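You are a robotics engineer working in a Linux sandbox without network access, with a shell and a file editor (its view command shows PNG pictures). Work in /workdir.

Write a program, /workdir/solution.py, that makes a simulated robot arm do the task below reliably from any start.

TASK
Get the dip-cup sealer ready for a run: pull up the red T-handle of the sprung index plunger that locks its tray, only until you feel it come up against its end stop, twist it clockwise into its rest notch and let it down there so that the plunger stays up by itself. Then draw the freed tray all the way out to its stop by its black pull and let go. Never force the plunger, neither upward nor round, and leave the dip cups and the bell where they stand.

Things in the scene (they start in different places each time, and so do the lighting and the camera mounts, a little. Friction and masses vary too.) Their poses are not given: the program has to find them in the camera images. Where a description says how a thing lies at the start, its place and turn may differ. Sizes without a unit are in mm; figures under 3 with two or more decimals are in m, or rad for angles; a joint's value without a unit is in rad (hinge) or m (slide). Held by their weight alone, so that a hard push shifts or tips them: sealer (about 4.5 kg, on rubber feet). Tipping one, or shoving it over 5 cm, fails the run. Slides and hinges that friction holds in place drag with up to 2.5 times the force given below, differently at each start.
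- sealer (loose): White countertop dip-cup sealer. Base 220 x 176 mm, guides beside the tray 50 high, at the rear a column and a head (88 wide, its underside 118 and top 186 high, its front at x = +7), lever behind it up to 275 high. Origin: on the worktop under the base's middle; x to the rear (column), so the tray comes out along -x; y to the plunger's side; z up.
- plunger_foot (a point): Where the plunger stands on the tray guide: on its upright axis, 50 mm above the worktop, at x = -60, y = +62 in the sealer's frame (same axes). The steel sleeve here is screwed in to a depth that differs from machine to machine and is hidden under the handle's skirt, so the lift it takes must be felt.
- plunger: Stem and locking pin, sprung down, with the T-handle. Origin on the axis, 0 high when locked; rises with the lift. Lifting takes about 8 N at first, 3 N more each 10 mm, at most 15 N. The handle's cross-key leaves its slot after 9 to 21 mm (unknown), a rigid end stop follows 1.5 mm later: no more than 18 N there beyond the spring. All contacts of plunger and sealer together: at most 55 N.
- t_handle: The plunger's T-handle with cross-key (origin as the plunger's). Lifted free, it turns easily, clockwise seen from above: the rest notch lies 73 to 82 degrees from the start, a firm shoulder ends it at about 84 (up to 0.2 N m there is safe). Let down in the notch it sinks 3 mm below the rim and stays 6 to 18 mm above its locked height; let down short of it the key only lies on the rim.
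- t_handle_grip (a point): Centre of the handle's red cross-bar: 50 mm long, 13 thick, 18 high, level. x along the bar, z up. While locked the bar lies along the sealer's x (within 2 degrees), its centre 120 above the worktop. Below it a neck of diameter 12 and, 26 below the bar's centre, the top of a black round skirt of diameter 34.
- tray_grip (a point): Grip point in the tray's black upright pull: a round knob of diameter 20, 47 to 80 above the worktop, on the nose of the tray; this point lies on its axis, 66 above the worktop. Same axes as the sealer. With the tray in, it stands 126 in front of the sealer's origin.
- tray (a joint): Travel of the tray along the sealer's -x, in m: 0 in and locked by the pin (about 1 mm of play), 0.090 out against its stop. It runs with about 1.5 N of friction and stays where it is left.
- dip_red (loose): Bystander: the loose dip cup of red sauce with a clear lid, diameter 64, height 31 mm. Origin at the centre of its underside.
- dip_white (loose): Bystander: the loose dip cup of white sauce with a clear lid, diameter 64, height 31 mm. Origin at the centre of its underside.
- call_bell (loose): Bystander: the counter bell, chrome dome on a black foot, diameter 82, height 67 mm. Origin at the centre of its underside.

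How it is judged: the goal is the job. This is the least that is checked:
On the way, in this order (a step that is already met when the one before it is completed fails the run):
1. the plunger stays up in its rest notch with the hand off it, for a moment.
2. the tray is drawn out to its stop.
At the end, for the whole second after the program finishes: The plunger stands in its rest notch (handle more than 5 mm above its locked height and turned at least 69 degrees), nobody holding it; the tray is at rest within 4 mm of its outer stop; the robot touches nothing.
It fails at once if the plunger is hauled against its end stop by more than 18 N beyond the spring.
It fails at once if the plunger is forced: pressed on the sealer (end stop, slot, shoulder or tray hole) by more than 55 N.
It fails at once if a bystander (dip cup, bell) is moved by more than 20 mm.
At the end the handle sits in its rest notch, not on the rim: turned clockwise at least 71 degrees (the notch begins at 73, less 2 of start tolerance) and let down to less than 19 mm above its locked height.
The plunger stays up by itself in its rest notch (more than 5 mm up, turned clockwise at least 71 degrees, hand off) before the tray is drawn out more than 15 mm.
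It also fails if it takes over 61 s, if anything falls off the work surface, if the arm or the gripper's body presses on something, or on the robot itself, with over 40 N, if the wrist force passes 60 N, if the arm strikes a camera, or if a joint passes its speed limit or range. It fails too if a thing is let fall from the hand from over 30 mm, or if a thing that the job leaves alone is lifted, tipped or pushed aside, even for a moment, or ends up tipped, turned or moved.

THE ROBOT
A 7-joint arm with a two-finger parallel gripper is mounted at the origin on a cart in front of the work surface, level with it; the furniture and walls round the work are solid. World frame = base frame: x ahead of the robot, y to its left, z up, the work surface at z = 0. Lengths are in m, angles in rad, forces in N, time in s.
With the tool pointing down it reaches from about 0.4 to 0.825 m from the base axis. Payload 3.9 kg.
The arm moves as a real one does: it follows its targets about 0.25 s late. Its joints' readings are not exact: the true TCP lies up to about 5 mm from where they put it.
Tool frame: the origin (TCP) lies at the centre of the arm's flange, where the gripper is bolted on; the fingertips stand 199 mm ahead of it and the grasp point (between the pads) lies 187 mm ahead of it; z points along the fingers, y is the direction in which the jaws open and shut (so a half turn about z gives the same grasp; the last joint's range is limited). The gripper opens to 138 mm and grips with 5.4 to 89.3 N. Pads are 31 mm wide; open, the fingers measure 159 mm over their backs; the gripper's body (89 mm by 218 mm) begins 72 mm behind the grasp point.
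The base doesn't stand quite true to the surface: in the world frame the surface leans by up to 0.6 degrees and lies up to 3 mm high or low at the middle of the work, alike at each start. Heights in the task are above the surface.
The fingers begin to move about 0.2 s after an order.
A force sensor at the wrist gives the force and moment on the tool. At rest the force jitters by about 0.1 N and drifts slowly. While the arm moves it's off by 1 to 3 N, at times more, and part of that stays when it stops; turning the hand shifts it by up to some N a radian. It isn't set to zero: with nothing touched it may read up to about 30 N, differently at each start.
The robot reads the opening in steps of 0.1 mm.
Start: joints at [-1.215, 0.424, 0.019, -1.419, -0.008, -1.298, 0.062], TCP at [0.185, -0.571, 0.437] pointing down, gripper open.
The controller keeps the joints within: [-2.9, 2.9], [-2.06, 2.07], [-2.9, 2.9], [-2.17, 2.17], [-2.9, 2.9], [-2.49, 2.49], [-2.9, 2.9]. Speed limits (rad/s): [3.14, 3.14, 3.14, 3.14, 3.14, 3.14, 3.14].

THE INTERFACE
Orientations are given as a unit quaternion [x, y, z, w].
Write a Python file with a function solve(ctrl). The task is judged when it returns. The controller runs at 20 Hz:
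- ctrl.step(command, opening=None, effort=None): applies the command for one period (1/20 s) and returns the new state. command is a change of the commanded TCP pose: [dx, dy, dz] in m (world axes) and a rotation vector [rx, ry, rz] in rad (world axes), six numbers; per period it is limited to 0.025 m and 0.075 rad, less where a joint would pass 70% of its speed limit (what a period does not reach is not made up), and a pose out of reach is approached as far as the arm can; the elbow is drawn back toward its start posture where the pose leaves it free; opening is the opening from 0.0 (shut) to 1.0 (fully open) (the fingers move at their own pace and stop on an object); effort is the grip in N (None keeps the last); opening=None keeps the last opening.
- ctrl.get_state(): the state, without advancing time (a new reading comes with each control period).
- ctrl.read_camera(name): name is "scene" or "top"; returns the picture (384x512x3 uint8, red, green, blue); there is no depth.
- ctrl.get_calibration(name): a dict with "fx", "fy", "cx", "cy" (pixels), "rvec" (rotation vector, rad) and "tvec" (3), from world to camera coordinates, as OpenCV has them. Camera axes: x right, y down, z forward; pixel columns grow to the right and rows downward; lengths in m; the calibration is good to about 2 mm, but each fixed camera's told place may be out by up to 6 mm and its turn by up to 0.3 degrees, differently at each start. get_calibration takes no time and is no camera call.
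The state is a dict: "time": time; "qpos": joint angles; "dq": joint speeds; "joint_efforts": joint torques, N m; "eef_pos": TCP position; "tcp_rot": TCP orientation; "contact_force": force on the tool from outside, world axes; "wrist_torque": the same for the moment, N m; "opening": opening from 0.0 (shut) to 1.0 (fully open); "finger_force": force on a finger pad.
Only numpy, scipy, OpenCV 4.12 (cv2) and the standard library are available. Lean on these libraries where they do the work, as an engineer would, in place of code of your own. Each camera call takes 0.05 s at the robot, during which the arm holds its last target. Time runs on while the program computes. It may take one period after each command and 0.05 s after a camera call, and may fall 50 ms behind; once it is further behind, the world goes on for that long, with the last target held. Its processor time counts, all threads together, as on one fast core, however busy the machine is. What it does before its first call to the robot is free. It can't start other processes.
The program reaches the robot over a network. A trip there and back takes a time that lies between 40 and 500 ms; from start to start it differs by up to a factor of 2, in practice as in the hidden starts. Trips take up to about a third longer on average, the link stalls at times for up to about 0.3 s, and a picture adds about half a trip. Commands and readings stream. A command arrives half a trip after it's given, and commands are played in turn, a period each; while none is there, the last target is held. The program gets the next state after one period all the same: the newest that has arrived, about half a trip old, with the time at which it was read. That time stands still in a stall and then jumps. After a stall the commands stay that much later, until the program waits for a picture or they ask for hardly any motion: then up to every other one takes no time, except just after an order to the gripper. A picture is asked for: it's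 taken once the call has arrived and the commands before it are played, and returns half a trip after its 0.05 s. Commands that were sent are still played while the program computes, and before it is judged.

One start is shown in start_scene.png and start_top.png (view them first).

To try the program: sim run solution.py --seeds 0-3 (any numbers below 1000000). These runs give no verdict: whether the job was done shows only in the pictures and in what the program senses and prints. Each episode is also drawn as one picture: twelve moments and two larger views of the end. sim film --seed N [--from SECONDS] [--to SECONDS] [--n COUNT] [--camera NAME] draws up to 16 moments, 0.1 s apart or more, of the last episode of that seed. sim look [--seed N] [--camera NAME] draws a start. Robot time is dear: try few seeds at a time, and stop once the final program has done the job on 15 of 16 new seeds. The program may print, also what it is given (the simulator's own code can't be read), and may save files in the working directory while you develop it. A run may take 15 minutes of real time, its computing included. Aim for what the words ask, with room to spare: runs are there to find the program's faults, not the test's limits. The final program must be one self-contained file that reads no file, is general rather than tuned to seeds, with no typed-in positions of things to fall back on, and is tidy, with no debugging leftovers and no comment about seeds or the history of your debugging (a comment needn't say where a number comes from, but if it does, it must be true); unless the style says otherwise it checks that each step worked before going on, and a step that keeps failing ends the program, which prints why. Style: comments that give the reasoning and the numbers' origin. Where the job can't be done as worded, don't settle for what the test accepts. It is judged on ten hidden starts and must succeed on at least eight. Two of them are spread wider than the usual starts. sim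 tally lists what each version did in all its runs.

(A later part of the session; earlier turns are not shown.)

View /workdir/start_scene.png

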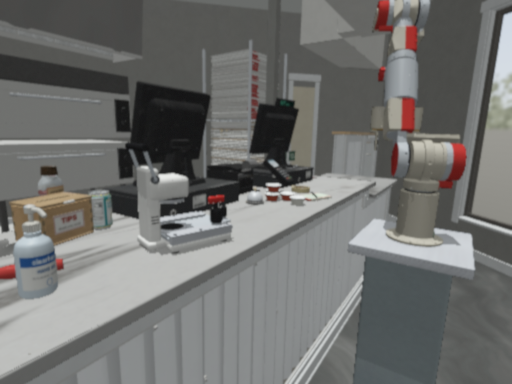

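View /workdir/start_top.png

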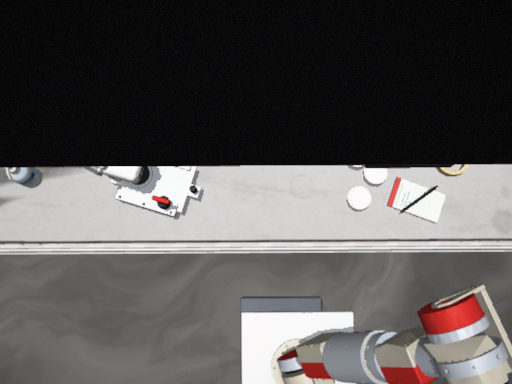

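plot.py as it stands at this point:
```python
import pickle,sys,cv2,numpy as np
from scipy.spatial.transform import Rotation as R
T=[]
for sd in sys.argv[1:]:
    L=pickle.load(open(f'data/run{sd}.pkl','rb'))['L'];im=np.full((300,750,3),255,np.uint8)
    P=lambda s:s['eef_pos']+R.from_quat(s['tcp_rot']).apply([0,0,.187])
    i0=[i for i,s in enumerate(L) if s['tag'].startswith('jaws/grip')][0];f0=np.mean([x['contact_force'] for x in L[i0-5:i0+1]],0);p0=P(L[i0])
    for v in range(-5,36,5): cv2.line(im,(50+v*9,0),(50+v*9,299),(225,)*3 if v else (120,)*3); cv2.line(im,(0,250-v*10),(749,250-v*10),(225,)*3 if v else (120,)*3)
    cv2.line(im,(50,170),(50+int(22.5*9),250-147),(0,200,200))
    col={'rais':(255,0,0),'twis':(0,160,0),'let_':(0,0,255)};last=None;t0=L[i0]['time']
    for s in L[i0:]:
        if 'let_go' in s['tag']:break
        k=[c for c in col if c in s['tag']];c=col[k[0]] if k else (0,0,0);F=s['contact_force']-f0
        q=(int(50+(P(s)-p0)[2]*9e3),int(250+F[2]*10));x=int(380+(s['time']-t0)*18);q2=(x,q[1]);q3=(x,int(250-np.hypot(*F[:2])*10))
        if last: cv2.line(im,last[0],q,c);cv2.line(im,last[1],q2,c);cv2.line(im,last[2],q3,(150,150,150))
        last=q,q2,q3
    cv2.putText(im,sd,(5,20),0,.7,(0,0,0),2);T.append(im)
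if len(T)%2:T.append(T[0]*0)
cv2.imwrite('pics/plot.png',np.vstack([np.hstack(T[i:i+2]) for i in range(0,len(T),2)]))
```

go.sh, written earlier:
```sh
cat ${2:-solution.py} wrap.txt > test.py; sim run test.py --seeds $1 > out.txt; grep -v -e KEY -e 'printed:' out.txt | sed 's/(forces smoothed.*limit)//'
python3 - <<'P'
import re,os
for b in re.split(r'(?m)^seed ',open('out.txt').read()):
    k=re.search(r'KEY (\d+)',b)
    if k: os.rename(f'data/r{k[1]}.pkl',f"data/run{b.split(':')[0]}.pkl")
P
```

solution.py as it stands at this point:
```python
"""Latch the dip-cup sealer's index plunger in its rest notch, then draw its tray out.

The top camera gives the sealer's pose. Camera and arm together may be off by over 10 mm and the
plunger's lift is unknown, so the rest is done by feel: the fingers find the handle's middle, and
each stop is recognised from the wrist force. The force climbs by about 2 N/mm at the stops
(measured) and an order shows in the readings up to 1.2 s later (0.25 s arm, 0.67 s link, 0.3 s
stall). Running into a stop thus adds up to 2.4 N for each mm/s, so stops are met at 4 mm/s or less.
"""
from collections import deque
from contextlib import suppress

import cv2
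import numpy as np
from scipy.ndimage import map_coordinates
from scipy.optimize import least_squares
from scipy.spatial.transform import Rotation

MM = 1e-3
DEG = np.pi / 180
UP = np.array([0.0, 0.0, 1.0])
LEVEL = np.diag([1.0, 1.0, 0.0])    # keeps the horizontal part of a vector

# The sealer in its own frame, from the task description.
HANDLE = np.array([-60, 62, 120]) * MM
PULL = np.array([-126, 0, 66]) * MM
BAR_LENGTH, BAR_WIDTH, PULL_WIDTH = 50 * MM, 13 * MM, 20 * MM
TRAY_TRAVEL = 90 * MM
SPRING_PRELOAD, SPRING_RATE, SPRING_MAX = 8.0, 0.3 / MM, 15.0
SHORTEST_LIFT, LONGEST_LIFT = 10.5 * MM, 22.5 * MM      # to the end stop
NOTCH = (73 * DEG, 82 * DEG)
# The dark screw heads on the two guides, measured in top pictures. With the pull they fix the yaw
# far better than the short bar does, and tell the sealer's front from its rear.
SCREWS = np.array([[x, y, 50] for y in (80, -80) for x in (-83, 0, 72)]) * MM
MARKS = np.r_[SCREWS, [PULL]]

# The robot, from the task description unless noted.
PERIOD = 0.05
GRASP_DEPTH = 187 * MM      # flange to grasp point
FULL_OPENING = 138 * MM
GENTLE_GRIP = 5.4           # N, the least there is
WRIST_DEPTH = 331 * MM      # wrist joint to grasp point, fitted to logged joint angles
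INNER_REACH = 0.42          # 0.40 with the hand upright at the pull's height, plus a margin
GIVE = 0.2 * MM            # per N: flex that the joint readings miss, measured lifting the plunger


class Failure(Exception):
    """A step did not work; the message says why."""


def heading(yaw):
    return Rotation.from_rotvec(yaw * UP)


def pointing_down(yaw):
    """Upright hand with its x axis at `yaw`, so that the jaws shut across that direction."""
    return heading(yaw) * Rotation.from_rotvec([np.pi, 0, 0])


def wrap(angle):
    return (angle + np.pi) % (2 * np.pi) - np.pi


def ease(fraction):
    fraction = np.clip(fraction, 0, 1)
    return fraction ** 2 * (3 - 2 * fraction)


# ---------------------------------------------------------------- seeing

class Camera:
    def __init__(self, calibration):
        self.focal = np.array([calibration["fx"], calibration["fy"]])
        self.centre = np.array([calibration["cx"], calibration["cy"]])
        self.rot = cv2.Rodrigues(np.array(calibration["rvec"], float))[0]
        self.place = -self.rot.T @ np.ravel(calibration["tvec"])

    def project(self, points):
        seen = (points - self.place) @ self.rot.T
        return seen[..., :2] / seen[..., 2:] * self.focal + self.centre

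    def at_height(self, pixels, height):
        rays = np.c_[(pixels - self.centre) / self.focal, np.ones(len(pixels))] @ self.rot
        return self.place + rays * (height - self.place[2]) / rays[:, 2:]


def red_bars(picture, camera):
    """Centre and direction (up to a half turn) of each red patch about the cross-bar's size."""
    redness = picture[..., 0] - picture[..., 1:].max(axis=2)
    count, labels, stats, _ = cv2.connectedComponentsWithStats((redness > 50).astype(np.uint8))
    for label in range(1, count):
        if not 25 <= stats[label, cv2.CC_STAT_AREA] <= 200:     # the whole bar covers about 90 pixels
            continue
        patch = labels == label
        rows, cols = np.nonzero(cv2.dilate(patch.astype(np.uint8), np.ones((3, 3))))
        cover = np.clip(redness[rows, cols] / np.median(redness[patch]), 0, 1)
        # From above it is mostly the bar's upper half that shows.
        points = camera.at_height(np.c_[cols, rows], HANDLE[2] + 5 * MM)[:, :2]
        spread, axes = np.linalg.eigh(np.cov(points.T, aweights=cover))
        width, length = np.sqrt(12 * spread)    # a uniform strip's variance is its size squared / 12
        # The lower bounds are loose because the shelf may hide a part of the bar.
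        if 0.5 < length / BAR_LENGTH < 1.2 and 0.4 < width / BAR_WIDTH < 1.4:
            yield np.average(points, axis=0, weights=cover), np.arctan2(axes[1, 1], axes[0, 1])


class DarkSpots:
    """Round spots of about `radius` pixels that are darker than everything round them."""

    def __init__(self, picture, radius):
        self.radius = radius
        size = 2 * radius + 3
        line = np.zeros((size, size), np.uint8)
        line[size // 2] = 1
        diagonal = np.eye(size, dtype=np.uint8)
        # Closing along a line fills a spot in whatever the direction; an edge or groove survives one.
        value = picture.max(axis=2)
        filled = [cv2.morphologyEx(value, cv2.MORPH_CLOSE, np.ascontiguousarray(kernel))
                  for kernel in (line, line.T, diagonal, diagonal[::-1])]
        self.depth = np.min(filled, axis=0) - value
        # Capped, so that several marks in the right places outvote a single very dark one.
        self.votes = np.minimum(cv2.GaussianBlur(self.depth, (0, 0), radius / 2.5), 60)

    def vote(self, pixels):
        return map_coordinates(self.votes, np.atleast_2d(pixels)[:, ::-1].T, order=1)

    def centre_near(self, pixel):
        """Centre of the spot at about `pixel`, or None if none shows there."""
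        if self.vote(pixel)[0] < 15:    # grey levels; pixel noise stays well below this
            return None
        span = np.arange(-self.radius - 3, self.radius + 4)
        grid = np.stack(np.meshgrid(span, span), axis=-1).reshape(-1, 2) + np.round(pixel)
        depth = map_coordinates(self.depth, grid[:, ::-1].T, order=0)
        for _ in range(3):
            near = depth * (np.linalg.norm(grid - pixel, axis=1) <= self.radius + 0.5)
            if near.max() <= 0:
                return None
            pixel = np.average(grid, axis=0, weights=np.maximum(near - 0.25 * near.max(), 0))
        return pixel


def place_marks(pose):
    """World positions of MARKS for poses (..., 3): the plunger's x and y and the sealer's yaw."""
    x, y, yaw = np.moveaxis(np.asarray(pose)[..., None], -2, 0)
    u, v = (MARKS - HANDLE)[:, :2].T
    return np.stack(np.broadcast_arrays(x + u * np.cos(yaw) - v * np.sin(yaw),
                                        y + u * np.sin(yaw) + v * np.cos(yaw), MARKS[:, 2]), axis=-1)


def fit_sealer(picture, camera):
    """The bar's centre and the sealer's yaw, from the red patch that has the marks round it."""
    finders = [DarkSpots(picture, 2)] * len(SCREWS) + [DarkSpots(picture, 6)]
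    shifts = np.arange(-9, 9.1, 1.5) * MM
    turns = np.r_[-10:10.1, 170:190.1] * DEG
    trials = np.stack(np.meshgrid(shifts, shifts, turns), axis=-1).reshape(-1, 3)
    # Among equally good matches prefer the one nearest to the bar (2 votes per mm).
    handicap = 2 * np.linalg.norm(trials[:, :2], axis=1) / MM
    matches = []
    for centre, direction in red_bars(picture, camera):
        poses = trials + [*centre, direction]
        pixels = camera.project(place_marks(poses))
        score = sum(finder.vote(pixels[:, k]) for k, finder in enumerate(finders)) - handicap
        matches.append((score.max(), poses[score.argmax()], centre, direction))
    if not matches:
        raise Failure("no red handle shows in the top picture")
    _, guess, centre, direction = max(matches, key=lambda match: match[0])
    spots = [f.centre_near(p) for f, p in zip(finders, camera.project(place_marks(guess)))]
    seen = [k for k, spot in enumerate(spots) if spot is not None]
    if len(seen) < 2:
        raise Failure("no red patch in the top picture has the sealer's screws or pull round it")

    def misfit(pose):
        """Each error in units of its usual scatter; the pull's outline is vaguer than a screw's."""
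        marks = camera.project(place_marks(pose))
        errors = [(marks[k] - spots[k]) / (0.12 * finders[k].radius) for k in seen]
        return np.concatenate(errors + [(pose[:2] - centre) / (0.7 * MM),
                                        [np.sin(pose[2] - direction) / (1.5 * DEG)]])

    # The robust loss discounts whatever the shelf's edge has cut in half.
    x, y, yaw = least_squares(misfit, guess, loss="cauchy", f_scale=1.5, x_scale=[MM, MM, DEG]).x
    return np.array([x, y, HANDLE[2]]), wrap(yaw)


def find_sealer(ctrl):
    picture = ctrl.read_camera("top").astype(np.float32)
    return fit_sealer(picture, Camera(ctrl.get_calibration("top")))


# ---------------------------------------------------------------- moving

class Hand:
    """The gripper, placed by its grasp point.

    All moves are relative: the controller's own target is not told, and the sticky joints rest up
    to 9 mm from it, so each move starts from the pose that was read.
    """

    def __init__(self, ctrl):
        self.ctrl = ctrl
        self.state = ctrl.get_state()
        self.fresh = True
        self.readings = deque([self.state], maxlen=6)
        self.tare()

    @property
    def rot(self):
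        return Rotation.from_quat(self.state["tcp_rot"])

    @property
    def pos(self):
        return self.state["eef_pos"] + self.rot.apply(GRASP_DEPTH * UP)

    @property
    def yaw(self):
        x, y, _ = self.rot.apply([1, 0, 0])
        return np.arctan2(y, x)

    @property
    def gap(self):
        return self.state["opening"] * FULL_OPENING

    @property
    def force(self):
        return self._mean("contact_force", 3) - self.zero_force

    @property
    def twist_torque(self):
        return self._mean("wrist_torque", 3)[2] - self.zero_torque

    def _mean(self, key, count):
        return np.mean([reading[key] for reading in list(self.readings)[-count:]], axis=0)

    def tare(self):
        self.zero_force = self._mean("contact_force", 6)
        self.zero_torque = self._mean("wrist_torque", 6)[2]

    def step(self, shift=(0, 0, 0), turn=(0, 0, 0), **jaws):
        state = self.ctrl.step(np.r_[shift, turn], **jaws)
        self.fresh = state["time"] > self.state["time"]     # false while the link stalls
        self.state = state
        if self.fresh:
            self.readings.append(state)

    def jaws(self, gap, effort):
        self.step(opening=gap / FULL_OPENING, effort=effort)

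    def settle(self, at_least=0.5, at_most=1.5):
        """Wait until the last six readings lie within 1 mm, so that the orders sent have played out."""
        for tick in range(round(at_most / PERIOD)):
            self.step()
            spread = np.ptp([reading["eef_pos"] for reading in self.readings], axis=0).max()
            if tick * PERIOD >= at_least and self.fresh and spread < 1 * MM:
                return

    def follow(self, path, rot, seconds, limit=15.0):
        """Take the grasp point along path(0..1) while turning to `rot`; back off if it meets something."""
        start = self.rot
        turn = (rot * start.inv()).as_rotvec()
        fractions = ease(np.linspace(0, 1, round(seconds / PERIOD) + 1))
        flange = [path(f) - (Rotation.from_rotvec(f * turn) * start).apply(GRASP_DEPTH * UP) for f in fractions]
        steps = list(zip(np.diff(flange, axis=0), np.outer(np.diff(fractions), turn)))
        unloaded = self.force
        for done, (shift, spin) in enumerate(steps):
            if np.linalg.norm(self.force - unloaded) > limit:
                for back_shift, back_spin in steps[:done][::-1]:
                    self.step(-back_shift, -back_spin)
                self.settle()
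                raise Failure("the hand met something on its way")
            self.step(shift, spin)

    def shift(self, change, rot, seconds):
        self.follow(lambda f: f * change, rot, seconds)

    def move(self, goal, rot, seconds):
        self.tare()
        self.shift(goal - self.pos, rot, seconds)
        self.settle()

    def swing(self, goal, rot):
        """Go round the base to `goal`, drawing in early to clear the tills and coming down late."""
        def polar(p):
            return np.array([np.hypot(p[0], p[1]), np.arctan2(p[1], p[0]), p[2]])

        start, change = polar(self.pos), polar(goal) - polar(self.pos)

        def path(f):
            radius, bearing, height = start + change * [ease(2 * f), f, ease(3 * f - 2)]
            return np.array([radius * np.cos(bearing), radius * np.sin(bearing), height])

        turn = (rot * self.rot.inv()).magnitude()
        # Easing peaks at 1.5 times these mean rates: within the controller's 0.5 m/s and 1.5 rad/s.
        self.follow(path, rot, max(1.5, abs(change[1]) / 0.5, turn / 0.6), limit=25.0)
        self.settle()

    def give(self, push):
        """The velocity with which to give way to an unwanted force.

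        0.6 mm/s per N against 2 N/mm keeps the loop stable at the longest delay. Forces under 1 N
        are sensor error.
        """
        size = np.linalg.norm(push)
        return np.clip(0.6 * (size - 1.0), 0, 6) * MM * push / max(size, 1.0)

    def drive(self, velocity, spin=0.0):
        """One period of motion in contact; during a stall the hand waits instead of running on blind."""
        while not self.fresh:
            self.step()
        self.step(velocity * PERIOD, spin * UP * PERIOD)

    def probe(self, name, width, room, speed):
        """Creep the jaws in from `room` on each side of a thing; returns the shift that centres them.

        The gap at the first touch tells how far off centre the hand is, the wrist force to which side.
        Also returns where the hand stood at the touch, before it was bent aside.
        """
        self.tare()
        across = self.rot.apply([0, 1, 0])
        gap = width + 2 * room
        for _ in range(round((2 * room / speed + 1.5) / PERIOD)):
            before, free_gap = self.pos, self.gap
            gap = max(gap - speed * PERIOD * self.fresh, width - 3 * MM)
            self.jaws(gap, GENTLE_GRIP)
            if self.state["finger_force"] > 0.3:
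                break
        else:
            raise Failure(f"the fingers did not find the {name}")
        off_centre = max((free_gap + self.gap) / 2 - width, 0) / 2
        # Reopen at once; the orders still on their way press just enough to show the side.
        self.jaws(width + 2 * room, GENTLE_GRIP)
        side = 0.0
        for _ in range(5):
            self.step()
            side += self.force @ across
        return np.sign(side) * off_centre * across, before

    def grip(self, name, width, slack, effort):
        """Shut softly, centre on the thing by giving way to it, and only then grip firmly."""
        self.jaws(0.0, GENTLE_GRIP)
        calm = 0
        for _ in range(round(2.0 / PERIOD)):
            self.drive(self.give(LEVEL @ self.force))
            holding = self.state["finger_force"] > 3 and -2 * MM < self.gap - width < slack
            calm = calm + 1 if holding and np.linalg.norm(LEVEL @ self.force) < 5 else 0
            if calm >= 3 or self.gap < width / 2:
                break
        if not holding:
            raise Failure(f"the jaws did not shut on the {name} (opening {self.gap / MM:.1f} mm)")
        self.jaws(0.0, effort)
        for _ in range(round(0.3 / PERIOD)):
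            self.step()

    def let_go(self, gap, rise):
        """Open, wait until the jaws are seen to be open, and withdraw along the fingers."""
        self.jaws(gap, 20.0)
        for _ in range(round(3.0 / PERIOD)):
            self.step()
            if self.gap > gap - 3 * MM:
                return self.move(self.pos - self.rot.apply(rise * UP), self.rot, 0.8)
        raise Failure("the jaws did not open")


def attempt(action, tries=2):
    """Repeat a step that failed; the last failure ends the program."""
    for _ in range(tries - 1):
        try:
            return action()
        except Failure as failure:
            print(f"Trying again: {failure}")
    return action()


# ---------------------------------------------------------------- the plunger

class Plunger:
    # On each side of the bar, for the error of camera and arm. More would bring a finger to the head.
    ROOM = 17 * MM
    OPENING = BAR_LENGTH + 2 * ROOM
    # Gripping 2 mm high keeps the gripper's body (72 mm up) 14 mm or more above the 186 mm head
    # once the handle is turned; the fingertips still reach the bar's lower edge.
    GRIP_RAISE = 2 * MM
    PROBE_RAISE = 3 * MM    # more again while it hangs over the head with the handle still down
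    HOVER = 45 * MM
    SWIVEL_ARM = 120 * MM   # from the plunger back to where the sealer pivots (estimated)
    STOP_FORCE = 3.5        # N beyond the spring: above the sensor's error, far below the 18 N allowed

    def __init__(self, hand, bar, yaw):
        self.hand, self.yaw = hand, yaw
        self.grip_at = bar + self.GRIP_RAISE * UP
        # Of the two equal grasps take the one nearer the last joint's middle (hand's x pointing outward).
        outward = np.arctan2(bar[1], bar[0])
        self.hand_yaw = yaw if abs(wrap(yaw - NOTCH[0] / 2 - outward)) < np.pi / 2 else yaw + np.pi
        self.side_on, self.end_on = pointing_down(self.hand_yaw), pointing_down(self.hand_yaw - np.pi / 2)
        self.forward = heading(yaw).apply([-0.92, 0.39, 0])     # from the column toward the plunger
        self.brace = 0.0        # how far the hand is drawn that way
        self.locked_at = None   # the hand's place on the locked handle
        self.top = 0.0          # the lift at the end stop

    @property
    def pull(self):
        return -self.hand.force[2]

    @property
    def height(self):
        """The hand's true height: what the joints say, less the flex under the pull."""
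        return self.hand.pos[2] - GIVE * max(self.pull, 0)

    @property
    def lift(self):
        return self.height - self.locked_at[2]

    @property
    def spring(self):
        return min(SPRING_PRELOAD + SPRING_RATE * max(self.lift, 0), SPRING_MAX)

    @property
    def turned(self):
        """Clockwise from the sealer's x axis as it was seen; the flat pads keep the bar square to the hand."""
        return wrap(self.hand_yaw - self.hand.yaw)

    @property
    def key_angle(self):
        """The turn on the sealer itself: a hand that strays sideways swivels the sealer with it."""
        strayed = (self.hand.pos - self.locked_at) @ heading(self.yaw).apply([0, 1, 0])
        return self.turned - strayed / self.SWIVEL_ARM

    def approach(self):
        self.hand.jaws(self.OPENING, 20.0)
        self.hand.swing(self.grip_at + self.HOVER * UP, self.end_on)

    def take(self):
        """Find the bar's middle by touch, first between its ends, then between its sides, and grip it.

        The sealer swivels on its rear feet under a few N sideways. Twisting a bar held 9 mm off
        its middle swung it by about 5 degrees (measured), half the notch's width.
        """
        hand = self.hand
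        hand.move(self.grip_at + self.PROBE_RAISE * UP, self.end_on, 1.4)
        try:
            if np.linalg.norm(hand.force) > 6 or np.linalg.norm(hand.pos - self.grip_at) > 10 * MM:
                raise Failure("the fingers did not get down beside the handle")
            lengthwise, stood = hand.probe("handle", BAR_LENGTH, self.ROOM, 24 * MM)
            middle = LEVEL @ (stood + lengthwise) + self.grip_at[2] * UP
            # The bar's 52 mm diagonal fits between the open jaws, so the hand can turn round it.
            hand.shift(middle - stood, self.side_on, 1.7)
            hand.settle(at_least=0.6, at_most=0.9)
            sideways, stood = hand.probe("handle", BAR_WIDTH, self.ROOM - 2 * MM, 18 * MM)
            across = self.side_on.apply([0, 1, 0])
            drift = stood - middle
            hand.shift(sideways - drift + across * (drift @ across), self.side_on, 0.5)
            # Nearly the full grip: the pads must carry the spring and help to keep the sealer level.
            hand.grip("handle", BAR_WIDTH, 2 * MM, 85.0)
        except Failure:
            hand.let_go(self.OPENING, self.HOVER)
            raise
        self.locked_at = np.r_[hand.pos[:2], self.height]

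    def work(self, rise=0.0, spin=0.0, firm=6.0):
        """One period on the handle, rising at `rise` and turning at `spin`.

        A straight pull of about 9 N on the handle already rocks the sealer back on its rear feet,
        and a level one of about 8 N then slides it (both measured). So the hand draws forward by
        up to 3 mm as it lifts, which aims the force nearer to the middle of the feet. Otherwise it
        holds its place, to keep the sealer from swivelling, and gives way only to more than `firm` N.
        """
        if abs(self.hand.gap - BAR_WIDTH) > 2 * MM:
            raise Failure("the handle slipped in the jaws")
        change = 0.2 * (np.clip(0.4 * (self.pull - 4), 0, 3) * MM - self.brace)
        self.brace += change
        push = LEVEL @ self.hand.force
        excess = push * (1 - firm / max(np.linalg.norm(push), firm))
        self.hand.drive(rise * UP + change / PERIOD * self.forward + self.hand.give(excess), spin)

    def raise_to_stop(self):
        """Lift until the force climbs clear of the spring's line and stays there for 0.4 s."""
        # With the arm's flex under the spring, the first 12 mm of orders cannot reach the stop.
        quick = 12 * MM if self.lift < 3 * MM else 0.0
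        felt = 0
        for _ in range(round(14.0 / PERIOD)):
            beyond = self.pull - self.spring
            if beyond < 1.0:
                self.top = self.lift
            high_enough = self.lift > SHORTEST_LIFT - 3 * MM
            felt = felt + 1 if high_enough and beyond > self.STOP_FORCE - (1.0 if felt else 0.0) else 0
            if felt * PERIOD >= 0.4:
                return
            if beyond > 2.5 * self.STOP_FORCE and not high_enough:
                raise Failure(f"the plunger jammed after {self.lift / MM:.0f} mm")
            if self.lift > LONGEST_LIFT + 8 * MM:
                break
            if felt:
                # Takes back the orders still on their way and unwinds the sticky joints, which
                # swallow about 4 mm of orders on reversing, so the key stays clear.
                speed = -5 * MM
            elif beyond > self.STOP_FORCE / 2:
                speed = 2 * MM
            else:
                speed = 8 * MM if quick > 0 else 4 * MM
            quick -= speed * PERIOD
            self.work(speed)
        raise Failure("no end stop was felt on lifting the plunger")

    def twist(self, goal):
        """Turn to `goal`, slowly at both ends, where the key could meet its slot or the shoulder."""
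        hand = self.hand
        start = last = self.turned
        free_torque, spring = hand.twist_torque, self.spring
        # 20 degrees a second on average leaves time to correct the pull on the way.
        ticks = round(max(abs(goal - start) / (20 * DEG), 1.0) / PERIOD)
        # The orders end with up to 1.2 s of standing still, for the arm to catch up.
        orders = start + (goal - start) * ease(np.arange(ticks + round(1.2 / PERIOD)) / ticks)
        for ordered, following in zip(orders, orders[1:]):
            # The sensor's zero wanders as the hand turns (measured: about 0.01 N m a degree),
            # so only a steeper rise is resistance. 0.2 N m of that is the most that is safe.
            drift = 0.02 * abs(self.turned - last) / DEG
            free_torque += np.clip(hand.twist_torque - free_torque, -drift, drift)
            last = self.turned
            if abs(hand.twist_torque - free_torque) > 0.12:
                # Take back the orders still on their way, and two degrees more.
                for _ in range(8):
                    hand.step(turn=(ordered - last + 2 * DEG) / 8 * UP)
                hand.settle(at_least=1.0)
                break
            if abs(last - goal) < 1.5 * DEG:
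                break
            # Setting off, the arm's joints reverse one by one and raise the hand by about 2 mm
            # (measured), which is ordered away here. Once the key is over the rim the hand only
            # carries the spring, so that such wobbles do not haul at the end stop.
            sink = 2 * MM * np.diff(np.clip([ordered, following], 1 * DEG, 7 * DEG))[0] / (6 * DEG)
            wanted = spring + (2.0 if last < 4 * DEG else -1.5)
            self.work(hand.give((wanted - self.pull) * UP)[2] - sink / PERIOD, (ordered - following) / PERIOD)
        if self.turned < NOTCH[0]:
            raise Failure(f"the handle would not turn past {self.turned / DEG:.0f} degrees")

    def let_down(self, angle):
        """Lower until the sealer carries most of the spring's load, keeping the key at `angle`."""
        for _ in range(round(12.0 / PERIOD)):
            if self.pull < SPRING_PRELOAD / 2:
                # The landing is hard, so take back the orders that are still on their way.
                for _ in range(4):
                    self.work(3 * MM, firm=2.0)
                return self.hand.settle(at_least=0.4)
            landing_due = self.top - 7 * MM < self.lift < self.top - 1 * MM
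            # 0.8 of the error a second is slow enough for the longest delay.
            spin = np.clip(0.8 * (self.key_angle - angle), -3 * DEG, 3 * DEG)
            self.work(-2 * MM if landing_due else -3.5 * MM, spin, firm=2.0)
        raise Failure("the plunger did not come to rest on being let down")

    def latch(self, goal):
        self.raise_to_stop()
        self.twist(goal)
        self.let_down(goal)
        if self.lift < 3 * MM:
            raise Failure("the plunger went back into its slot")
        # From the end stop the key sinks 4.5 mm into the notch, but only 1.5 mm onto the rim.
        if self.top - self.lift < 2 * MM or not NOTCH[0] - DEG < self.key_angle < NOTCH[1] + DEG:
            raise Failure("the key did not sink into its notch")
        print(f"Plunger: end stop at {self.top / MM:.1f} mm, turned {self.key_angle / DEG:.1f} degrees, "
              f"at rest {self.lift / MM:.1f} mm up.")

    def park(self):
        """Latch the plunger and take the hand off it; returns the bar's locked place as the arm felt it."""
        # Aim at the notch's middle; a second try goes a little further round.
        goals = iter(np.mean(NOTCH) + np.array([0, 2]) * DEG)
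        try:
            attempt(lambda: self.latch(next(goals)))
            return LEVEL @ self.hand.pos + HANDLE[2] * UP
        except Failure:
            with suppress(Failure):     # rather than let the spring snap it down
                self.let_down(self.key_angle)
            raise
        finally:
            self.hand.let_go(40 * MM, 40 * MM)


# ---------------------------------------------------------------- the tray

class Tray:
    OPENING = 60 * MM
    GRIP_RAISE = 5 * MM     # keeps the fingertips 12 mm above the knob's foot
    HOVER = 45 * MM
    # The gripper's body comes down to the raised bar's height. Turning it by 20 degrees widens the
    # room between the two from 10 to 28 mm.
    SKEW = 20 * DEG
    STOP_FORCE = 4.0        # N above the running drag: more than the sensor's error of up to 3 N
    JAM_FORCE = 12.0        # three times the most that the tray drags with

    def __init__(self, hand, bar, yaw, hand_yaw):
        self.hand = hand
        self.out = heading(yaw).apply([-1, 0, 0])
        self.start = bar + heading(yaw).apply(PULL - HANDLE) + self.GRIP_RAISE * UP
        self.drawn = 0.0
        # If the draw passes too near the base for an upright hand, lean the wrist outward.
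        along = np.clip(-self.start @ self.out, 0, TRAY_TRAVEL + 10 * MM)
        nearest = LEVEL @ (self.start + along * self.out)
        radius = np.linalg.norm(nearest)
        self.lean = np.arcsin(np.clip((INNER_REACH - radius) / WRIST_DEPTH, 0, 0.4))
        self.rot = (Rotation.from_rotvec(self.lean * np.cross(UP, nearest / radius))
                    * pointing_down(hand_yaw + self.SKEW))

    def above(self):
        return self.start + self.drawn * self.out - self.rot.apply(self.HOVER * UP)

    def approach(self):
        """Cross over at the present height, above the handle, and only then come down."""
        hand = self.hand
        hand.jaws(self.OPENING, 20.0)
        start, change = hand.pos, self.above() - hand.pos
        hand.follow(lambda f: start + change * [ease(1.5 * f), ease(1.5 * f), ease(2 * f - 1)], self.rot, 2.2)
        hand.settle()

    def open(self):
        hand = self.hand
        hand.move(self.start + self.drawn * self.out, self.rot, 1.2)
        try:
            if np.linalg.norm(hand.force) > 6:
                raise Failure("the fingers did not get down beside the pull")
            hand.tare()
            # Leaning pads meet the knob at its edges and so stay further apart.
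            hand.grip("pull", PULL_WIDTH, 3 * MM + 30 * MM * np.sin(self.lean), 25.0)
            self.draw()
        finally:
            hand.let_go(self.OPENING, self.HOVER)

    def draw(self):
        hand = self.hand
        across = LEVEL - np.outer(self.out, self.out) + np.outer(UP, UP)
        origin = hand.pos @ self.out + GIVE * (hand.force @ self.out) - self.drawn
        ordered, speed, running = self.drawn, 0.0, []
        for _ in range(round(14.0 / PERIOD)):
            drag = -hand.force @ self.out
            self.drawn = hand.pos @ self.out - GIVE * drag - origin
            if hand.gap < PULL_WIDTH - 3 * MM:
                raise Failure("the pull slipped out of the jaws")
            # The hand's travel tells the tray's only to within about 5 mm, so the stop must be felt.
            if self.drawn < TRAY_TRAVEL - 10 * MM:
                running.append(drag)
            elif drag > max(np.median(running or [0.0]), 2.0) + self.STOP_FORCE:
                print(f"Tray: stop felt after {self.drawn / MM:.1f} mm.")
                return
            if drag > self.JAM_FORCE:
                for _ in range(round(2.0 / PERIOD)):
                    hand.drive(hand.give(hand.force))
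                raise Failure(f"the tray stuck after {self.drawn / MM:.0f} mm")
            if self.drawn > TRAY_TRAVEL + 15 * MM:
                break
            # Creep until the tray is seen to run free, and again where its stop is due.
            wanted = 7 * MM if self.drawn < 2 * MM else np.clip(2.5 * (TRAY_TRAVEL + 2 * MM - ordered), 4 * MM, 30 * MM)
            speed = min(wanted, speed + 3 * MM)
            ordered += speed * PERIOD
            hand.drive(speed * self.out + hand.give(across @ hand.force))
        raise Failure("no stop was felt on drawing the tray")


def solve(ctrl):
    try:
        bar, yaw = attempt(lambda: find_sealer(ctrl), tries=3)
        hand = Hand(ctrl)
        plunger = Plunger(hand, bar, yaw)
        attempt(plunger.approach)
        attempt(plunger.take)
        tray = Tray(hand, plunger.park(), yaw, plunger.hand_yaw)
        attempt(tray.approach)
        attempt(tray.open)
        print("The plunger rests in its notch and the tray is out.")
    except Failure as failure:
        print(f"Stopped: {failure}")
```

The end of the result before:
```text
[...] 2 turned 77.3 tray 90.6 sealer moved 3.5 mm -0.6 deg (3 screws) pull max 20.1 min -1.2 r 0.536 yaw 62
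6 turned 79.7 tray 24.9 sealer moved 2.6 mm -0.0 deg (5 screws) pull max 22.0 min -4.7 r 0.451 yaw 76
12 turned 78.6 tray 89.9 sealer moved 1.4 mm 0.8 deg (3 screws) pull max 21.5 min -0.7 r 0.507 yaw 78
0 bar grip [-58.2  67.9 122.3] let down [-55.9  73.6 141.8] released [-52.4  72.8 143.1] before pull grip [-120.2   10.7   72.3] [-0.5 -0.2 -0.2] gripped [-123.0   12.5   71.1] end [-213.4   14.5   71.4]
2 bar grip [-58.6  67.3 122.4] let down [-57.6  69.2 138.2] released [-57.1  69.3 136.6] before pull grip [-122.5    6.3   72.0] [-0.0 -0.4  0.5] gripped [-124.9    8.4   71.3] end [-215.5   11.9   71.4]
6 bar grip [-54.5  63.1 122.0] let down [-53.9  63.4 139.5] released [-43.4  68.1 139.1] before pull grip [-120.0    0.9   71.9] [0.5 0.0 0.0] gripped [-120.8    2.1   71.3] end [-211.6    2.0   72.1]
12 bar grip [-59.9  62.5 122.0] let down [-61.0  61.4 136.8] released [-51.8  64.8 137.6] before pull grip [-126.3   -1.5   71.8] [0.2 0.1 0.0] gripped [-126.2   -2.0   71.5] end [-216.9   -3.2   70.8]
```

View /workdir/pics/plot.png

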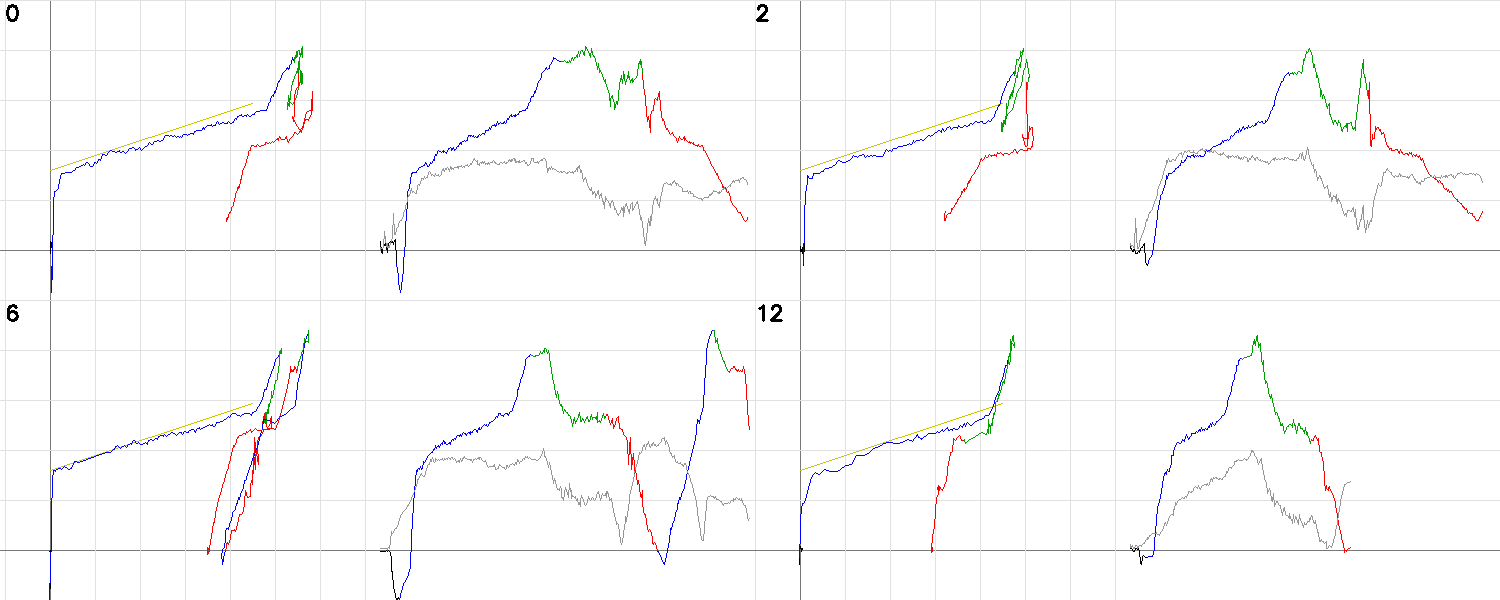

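```bash
cd /workdir; cat > lat.py <<'E'
import pickle,sys,numpy as np
from solution import *
np.set_printoptions(suppress=True,linewidth=220,precision=1,floatmode='fixed')
for sd in sys.argv[1:]:
    d=pickle.load(open(f'data/run{sd}.pkl','rb'));L=d['L'];bar,yaw=fit_sealer(d['before']['top'].astype(np.float32),Camera(d['cal']['top']));H=heading(yaw).inv()
    P=lambda s:H.apply(s['eef_pos']+Rotation.from_quat(s['tcp_rot']).apply([0,0,.187]))*1e3
    e=lambda t:[i for i,s in enumerate(L) if t in s['tag']]
    m=lambda i:np.mean([x['contact_force'] for x in L[i-3:i+1]],0)
    i0=e('jaws/probe');i0=[i for i,j in zip(i0[1:],i0) if i-j>10][0];g=e('raise')[0];tw=e('twist')[0];ld=e('let_down')[0];lg=e('let_go')[0]
    print(sd,'bias after release',H.apply(m(lg+22)-m(i0)))
    for n,i in(('grip',g),('lift',g+40),('stop',tw),('tw end',ld),('+1s',ld+20),('down',lg),('free',lg+12)):print('   %-7s'%n,'cmd',H.apply(L[i]['cmd'][:3]-L[g]['cmd'][:3])*1e3,'pos',P(L[i])-P(L[g]),'F',H.apply(m(i)-m(i0)))
E
python3 lat.py 0 2 4 5 6 10 12
```

```text
0 bias after release [2.1 1.4 0.6]
   grip    cmd [0.0 0.0 0.0] pos [0.0 0.0 0.0] F [0.6 2.1 1.3]
   lift    cmd [-1.5  0.7 14.0] pos [-0.9 -1.2  5.3] F [ 7.2 -0.8 -8.6]
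   stop    cmd [ 2.4 -0.1 36.5] pos [-2.6 -3.8 26.9] F [  6.7  -3.5 -18.5]
   tw end  cmd [ 2.7 -0.2 28.7] pos [-1.9  0.8 27.4] F [  2.5   0.3 -17.5]
   +1s     cmd [ 2.3  0.2 25.2] pos [ 5.9  4.8 28.8] F [ -2.2   4.5 -14.6]
   down    cmd [ 1.0  6.0 15.2] pos [ 2.2  5.7 19.5] F [-5.6  4.0 -2.9]
   free    cmd [ 1.0  6.0 15.2] pos [10.2  2.2 21.6] F [-0.5  2.5  0.6]
2 bias after release [-0.4 -0.0 -0.9]
   grip    cmd [0.0 0.0 0.0] pos [0.0 0.0 0.0] F [1.5 2.9 1.0]
   lift    cmd [-0.6  0.6 13.6] pos [-1.1 -0.1  5.0] F [ 9.3 -1.3 -9.3]
   stop    cmd [ 5.9 -0.9 32.6] pos [ 0.0 -1.6 23.4] F [  7.8  -4.1 -18.1]
   tw end  cmd [ 7.4 -1.7 25.5] pos [ 2.9 -0.2 24.7] F [ -1.9  -1.5 -16.4]
   +1s     cmd [ 6.1 -1.3 22.2] pos [ 7.2  1.0 25.4] F [ -7.3   3.5 -11.4]
   down    cmd [-2.7  2.3 11.0] pos [ 0.9  1.8 15.8] F [-6.7  2.5 -4.2]
   free    cmd [-2.8  2.3 14.7] pos [-2.0  4.0 13.4] F [-0.2 -0.0 -0.0]
4 bias after release [-1.4  0.5 -0.1]
   grip    cmd [0.0 0.0 0.0] pos [0.0 0.0 0.0] F [0.0 1.0 0.5]
   lift    cmd [-2.1  0.9 14.0] pos [ 0.0  0.4 11.5] F [  4.8  -2.7 -10.4]
   stop    cmd [-1.6  0.6 22.5] pos [ 0.6  0.6 21.8] F [  8.8  -4.1 -18.8]
   tw end  cmd [ 0.5 -0.5 15.9] pos [-0.2  0.3 17.0] F [  0.2  -0.5 -10.8]
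   +1s     cmd [ 1.9 -1.1 15.4] pos [ 0.6 -0.2 15.0] F [-6.4  3.1 -4.1]
   down    cmd [ 1.9 -1.1 15.4] pos [ 0.8 -0.3 15.1] F [-7.2  3.7 -4.0]
   free    cmd [ 1.9 -1.0 17.1] pos [ 5.0 -2.0 17.1] F [-0.6  0.4  0.5]
5 bias after release [ 0.7  0.6 -0.0]
   grip    cmd [0.0 0.0 0.0] pos [0.0 0.0 0.0] F [0.3 1.6 0.5]
   lift    cmd [-2.3  1.0 14.0] pos [-0.5 -0.6 12.3] F [  5.0   1.1 -10.5]
   stop    cmd [-2.7  1.1 14.7] pos [-1.6 -1.8 15.4] F [  7.4  -2.5 -16.8]
   tw end  cmd [-0.9  0.4  8.4] pos [-2.8 -2.0  9.8] F [ 2.2 -0.6 -8.6]
   +1s     cmd [ 0.4 -0.2  7.5] pos [-1.9 -1.5  7.5] F [-2.9 -2.8 -3.9]
   down    cmd [ 0.4 -0.2  7.5] pos [-1.7 -1.7  7.8] F [-3.8 -2.4 -4.4]
   free    cmd [ 0.4 -0.2  7.9] pos [5.0 7.0 8.3] F [ 1.3  1.5 -0.3]
6 bias after release [ 1.5  0.6 -0.3]
   grip    cmd [0.0 0.0 0.0] pos [0.0 0.0 0.0] F [2.4 1.9 4.8]
   lift    cmd [-1.4  0.8 13.4] pos [-1.1  0.6  7.6] F [  8.8  -1.6 -10.3]
   stop    cmd [ 3.9 -0.6 30.4] pos [ 0.5  0.2 25.5] F [  8.2  -4.1 -19.5]
   tw end  cmd [ 5.3 -1.4 25.6] pos [-1.4 -0.1 23.9] F [  4.9  -2.5 -13.4]
   +1s     cmd [ 5.9 -1.7 22.1] pos [ 0.6 -1.2 23.5] F [ -0.2   1.3 -11.9]
   down    cmd [ 4.6  0.1 17.9] pos [-0.0  0.5 17.5] F [-4.9 -0.3  0.2]
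   free    cmd [ 4.6  0.1 24.1] pos [ 9.2  5.4 17.3] F [ 1.3 -0.1 -0.1]
10 bias after release [ 0.1  1.0 -0.1]
   grip    cmd [0.0 0.0 0.0] pos [0.0 0.0 0.0] F [0.1 1.7 0.8]
   lift    cmd [-2.2  0.9 14.0] pos [-0.2 -0.2 12.0] F [  4.8   1.5 -10.8]
   stop    cmd [-2.7  1.1 20.7] pos [-2.1 -1.9 20.9] F [  7.3  -2.7 -18.5]
   tw end  cmd [-1.6  0.6 13.3] pos [-4.0 -2.3 15.0] F [  1.1  -0.5 -10.8]
   +1s     cmd [-0.2 -0.1 12.9] pos [-2.6 -2.3 12.5] F [-7.8  0.4 -0.2]
   down    cmd [-0.2 -0.1 12.9] pos [-2.6 -2.4 12.6] F [-8.4  0.8  0.1]
   free    cmd [-0.2 -0.1 13.3] pos [ 6.1  4.3 13.7] F [-0.2  1.1 -0.2]
12 bias after release [-1.4  0.7 -0.4]
   grip    cmd [0.0 0.0 0.0] pos [0.0 0.0 0.0] F [0.1 1.0 0.7]
   lift    cmd [-2.5  1.0 14.0] pos [-0.3  0.0 12.5] F [  4.8  -0.1 -11.0]
   stop    cmd [-2.2  1.0 22.9] pos [-0.6 -0.5 23.2] F [  7.9  -3.4 -19.1]
   tw end  cmd [-0.9  0.3 16.5] pos [-1.9 -0.7 18.0] F [  2.5  -1.3 -10.9]
   +1s     cmd [ 0.6 -0.3 14.5] pos [-1.8 -1.0 15.5] F [-0.5 -0.2 -6.1]
   down    cmd [ 1.5 -0.7 14.3] pos [-1.1 -1.0 14.8] F [-6.8  2.0 -0.3]
   free    cmd [ 1.4 -0.7 18.0] pos [ 4.7  0.7 15.4] F [-0.3  0.8 -0.0]
```

```bash
cd /workdir; python3 - <<'E'
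s=open('solution.py').read()
def rep(a,b):
    global s
    assert s.count(a)==1,a
    s=s.replace(a,b)
def between(a,b,new):
    global s
    i=s.index(a);j=s.index(b,i);s=s[:i]+new+s[j:]
between("    def work(self","    def raise_to_stop",'''    def work(self, rise=0.0, spin=0.0, lowering=False):
        """One period on the handle, rising at `rise` and turning at `spin`.

        A straight pull of about 9 N on the handle already rocks the sealer back on its rear feet,
        and a level one of about 8 N then slides it (both measured). So the hand draws forward by
        up to 3 mm as it lifts, which aims the force nearer to the middle of the feet. Otherwise it
        holds its place, to keep the sealer from swivelling, and gives way only to more than 6 N.
        """
        if abs(self.hand.gap - BAR_WIDTH) > 2 * MM:
            raise Failure("the handle slipped in the jaws")
        push = LEVEL @ self.hand.force
        giving = self.hand.give(push * (1 - 6 / max(np.linalg.norm(push), 6)))
        brace = np.clip(0.4 * (self.pull - 4), 0, 3) * MM
        if lowering:
            # When the twist ends, the arm's joints reverse and push about 5 mm rearward (measured).
            # That is ordered away here, together with what was given on the way up.
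            brace = 5 * MM
            giving -= 2.5 * self.given
        bracing = 4 * (brace - self.brace)
        self.brace += bracing * PERIOD
        self.given += giving * PERIOD
        self.hand.drive(rise * UP + bracing * self.forward + giving, spin)

''')
rep("        self.locked_at = None","        self.given = np.zeros(3)    # how far it has given way\n        self.locked_at = None")
s=s.replace("firm=2.0","lowering=True")
open('solution.py','w').write(s)
E
sed -i "s/\['time'\]<53/['time']<54.2/; s/h.move(h.pos+\[0,0,.1\],h.rot,1.0); h.swing/h.shift(np.array([0,0,.1]),h.rot,.7); h.settle(.4,.6); h.swing/" wrap.txt
bash go.sh 0,6,7,8; python3 check.py 0 6 7 8; python3 lat.py 0 6 7 8; python3 plot.py 0 6 7 8
```

View /workdir/pics/plot.png

```text
seed 0: ran (58.28 s)
  peaks : {'wrist_N': 23.33, 'joint_speed': 0.42}
    Plunger: end stop at 21.7 mm, turned 77.4 degrees, at rest 16.3 mm up.
    Tray: stop felt after 88.8 mm.
    The plunger rests in its notch and the tray is out.
    END 52.0
seed 6: ran (56.12 s)
  peaks : {'wrist_N': 23.96, 'joint_speed': 0.44}
    Plunger: end stop at 20.8 mm, turned 77.5 degrees, at rest 16.1 mm up.
    Tray: stop felt after 89.2 mm.
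    The plunger rests in its notch and the tray is out.
    END 49.4
seed 7: ran (52.78 s)
  peaks : {'wrist_N': 24.21, 'joint_speed': 0.44}
    Plunger: end stop at 13.9 mm, turned 77.5 degrees, at rest 9.3 mm up.
    Tray: stop felt after 88.9 mm.
    The plunger rests in its notch and the tray is out.
    END 46.4
seed 8: ran (54.67 s)
  peaks : {'wrist_N': 25.69, 'joint_speed': 0.42}
    Plunger: end stop at 20.6 mm, turned 77.5 degrees, at rest 15.9 mm up.
    Tray: stop felt after 88.8 mm.
    The plunger rests in its notch and the tray is out.
    END 47.5
seed 0 drawn, picture: /workdir/pics/film_47_0.png
seed 6 drawn, picture: /workdir/pics/film_47_6.png
seed 7 drawn, picture: /workdir/pics/film_47_7.png
seed 8 drawn, picture: /workdir/pics/film_47_8.png
4 run
0 turned 78.7 tray 93.2 sealer moved 7.3 mm 0.3 deg (2 screws) pull max 20.3 min -4.2 r 0.560 yaw 60
6 turned 78.3 tray 90.7 sealer moved 2.5 mm 0.3 deg (5 screws) pull max 20.1 min -4.9 r 0.451 yaw 76
7 turned 78.9 tray 89.3 sealer moved 2.6 mm 1.3 deg (3 screws) pull max 20.9 min -1.9 r 0.458 yaw 65
8 turned 78.2 tray 91.2 sealer moved 2.2 mm 0.8 deg (5 screws) pull max 21.7 min -6.6 r 0.512 yaw 76
0 bias after release [2.1 1.5 0.7]
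   grip    cmd [0.0 0.0 0.0] pos [0.0 0.0 0.0] F [0.6 2.1 1.3]
   lift    cmd [-1.5  0.7 14.0] pos [-0.9 -1.2  5.3] F [ 7.2 -0.8 -8.6]
   stop    cmd [ 2.4 -0.1 36.5] pos [-2.6 -3.8 26.9] F [  6.7  -3.5 -18.5]
   tw end  cmd [ 1.7  0.1 28.7] pos [-1.9  0.8 27.4] F [  2.5   0.3 -17.5]
   +1s     cmd [-4.3  1.9 25.2] pos [-0.8  1.6 28.0] F [  4.1   1.7 -19.8]
   down    cmd [-4.6  2.0 15.7] pos [-6.6  1.0 16.5] F [ 1.4 -1.1 -1.0]
   free    cmd [-4.6  2.0 15.7] pos [-3.2  7.8 16.4] F [1.7 0.8 0.4]
6 bias after release [ 1.4  0.5 -0.6]
   grip    cmd [0.0 0.0 0.0] pos [0.0 0.0 0.0] F [2.4 1.9 4.8]
   lift    cmd [-1.4  0.8 13.4] pos [-1.1  0.6  7.6] F [  8.8  -1.6 -10.3]
   stop    cmd [ 3.9 -0.6 30.4] pos [ 0.5  0.2 25.5] F [  8.2  -4.1 -19.5]
   tw end  cmd [ 3.9 -0.9 25.6] pos [-1.4 -0.1 23.9] F [  4.9  -2.5 -13.4]
   +1s     cmd [-4.1  1.8 22.1] pos [-2.3 -0.0 24.1] F [  7.2  -3.0 -16.7]
   down    cmd [-4.6  2.0 13.8] pos [-4.3  0.1 16.0] F [ 5.7 -1.2  4.5]
   free    cmd [-4.6  1.9 15.5] pos [-6.6  1.9 14.2] F [1.4 0.9 0.3]
7 bias after release [ 0.9  0.1 -0.0]
   grip    cmd [0.0 0.0 0.0] pos [0.0 0.0 0.0] F [1.2 1.9 1.9]
   lift    cmd [-1.9  0.8 14.0] pos [-0.3 -0.6  8.9] F [ 5.4  1.3 -9.6]
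   stop    cmd [-2.3  1.0 20.9] pos [-1.5 -1.7 18.5] F [  8.0  -3.2 -18.0]
   tw end  cmd [-1.2  0.4 14.6] pos [-2.9 -2.2 15.3] F [  2.7  -2.6 -10.5]
   +1s     cmd [-4.5  1.9 12.1] pos [-3.0 -1.5 13.9] F [  3.1  -5.0 -10.9]
   down    cmd [-4.6  1.9  7.2] pos [-4.0 -1.6  9.4] F [ 1.8 -4.7 -1.0]
   free    cmd [-4.6  1.9  7.7] pos [-2.7  7.1  8.0] F [ 0.4 -0.0 -0.0]
8 bias after release [-1.8 -0.1 -0.5]
   grip    cmd [0.0 0.0 0.0] pos [0.0 0.0 0.0] F [0.8 1.2 0.1]
   lift    cmd [-2.2  0.9 13.6] pos [-0.2 -0.1 10.4] F [  5.8   0.3 -10.3]
   stop    cmd [-1.5  0.9 26.0] pos [-0.4 -0.7 25.3] F [  8.4  -3.5 -19.6]
   tw end  cmd [-0.6  0.4 19.4] pos [-1.1 -0.8 20.1] F [  0.9  -1.1 -11.8]
   +1s     cmd [-4.4  1.9 17.4] pos [-2.2 -0.3 19.1] F [  2.3  -3.2 -13.2]
   down    cmd [-4.6  2.0 13.3] pos [-3.6 -0.2 15.9] F [ 1.9 -2.5  4.6]
   free    cmd [-4.6  2.0 13.3] pos [-8.1  3.1 14.0] F [-1.1 -1.1 -0.1]
```

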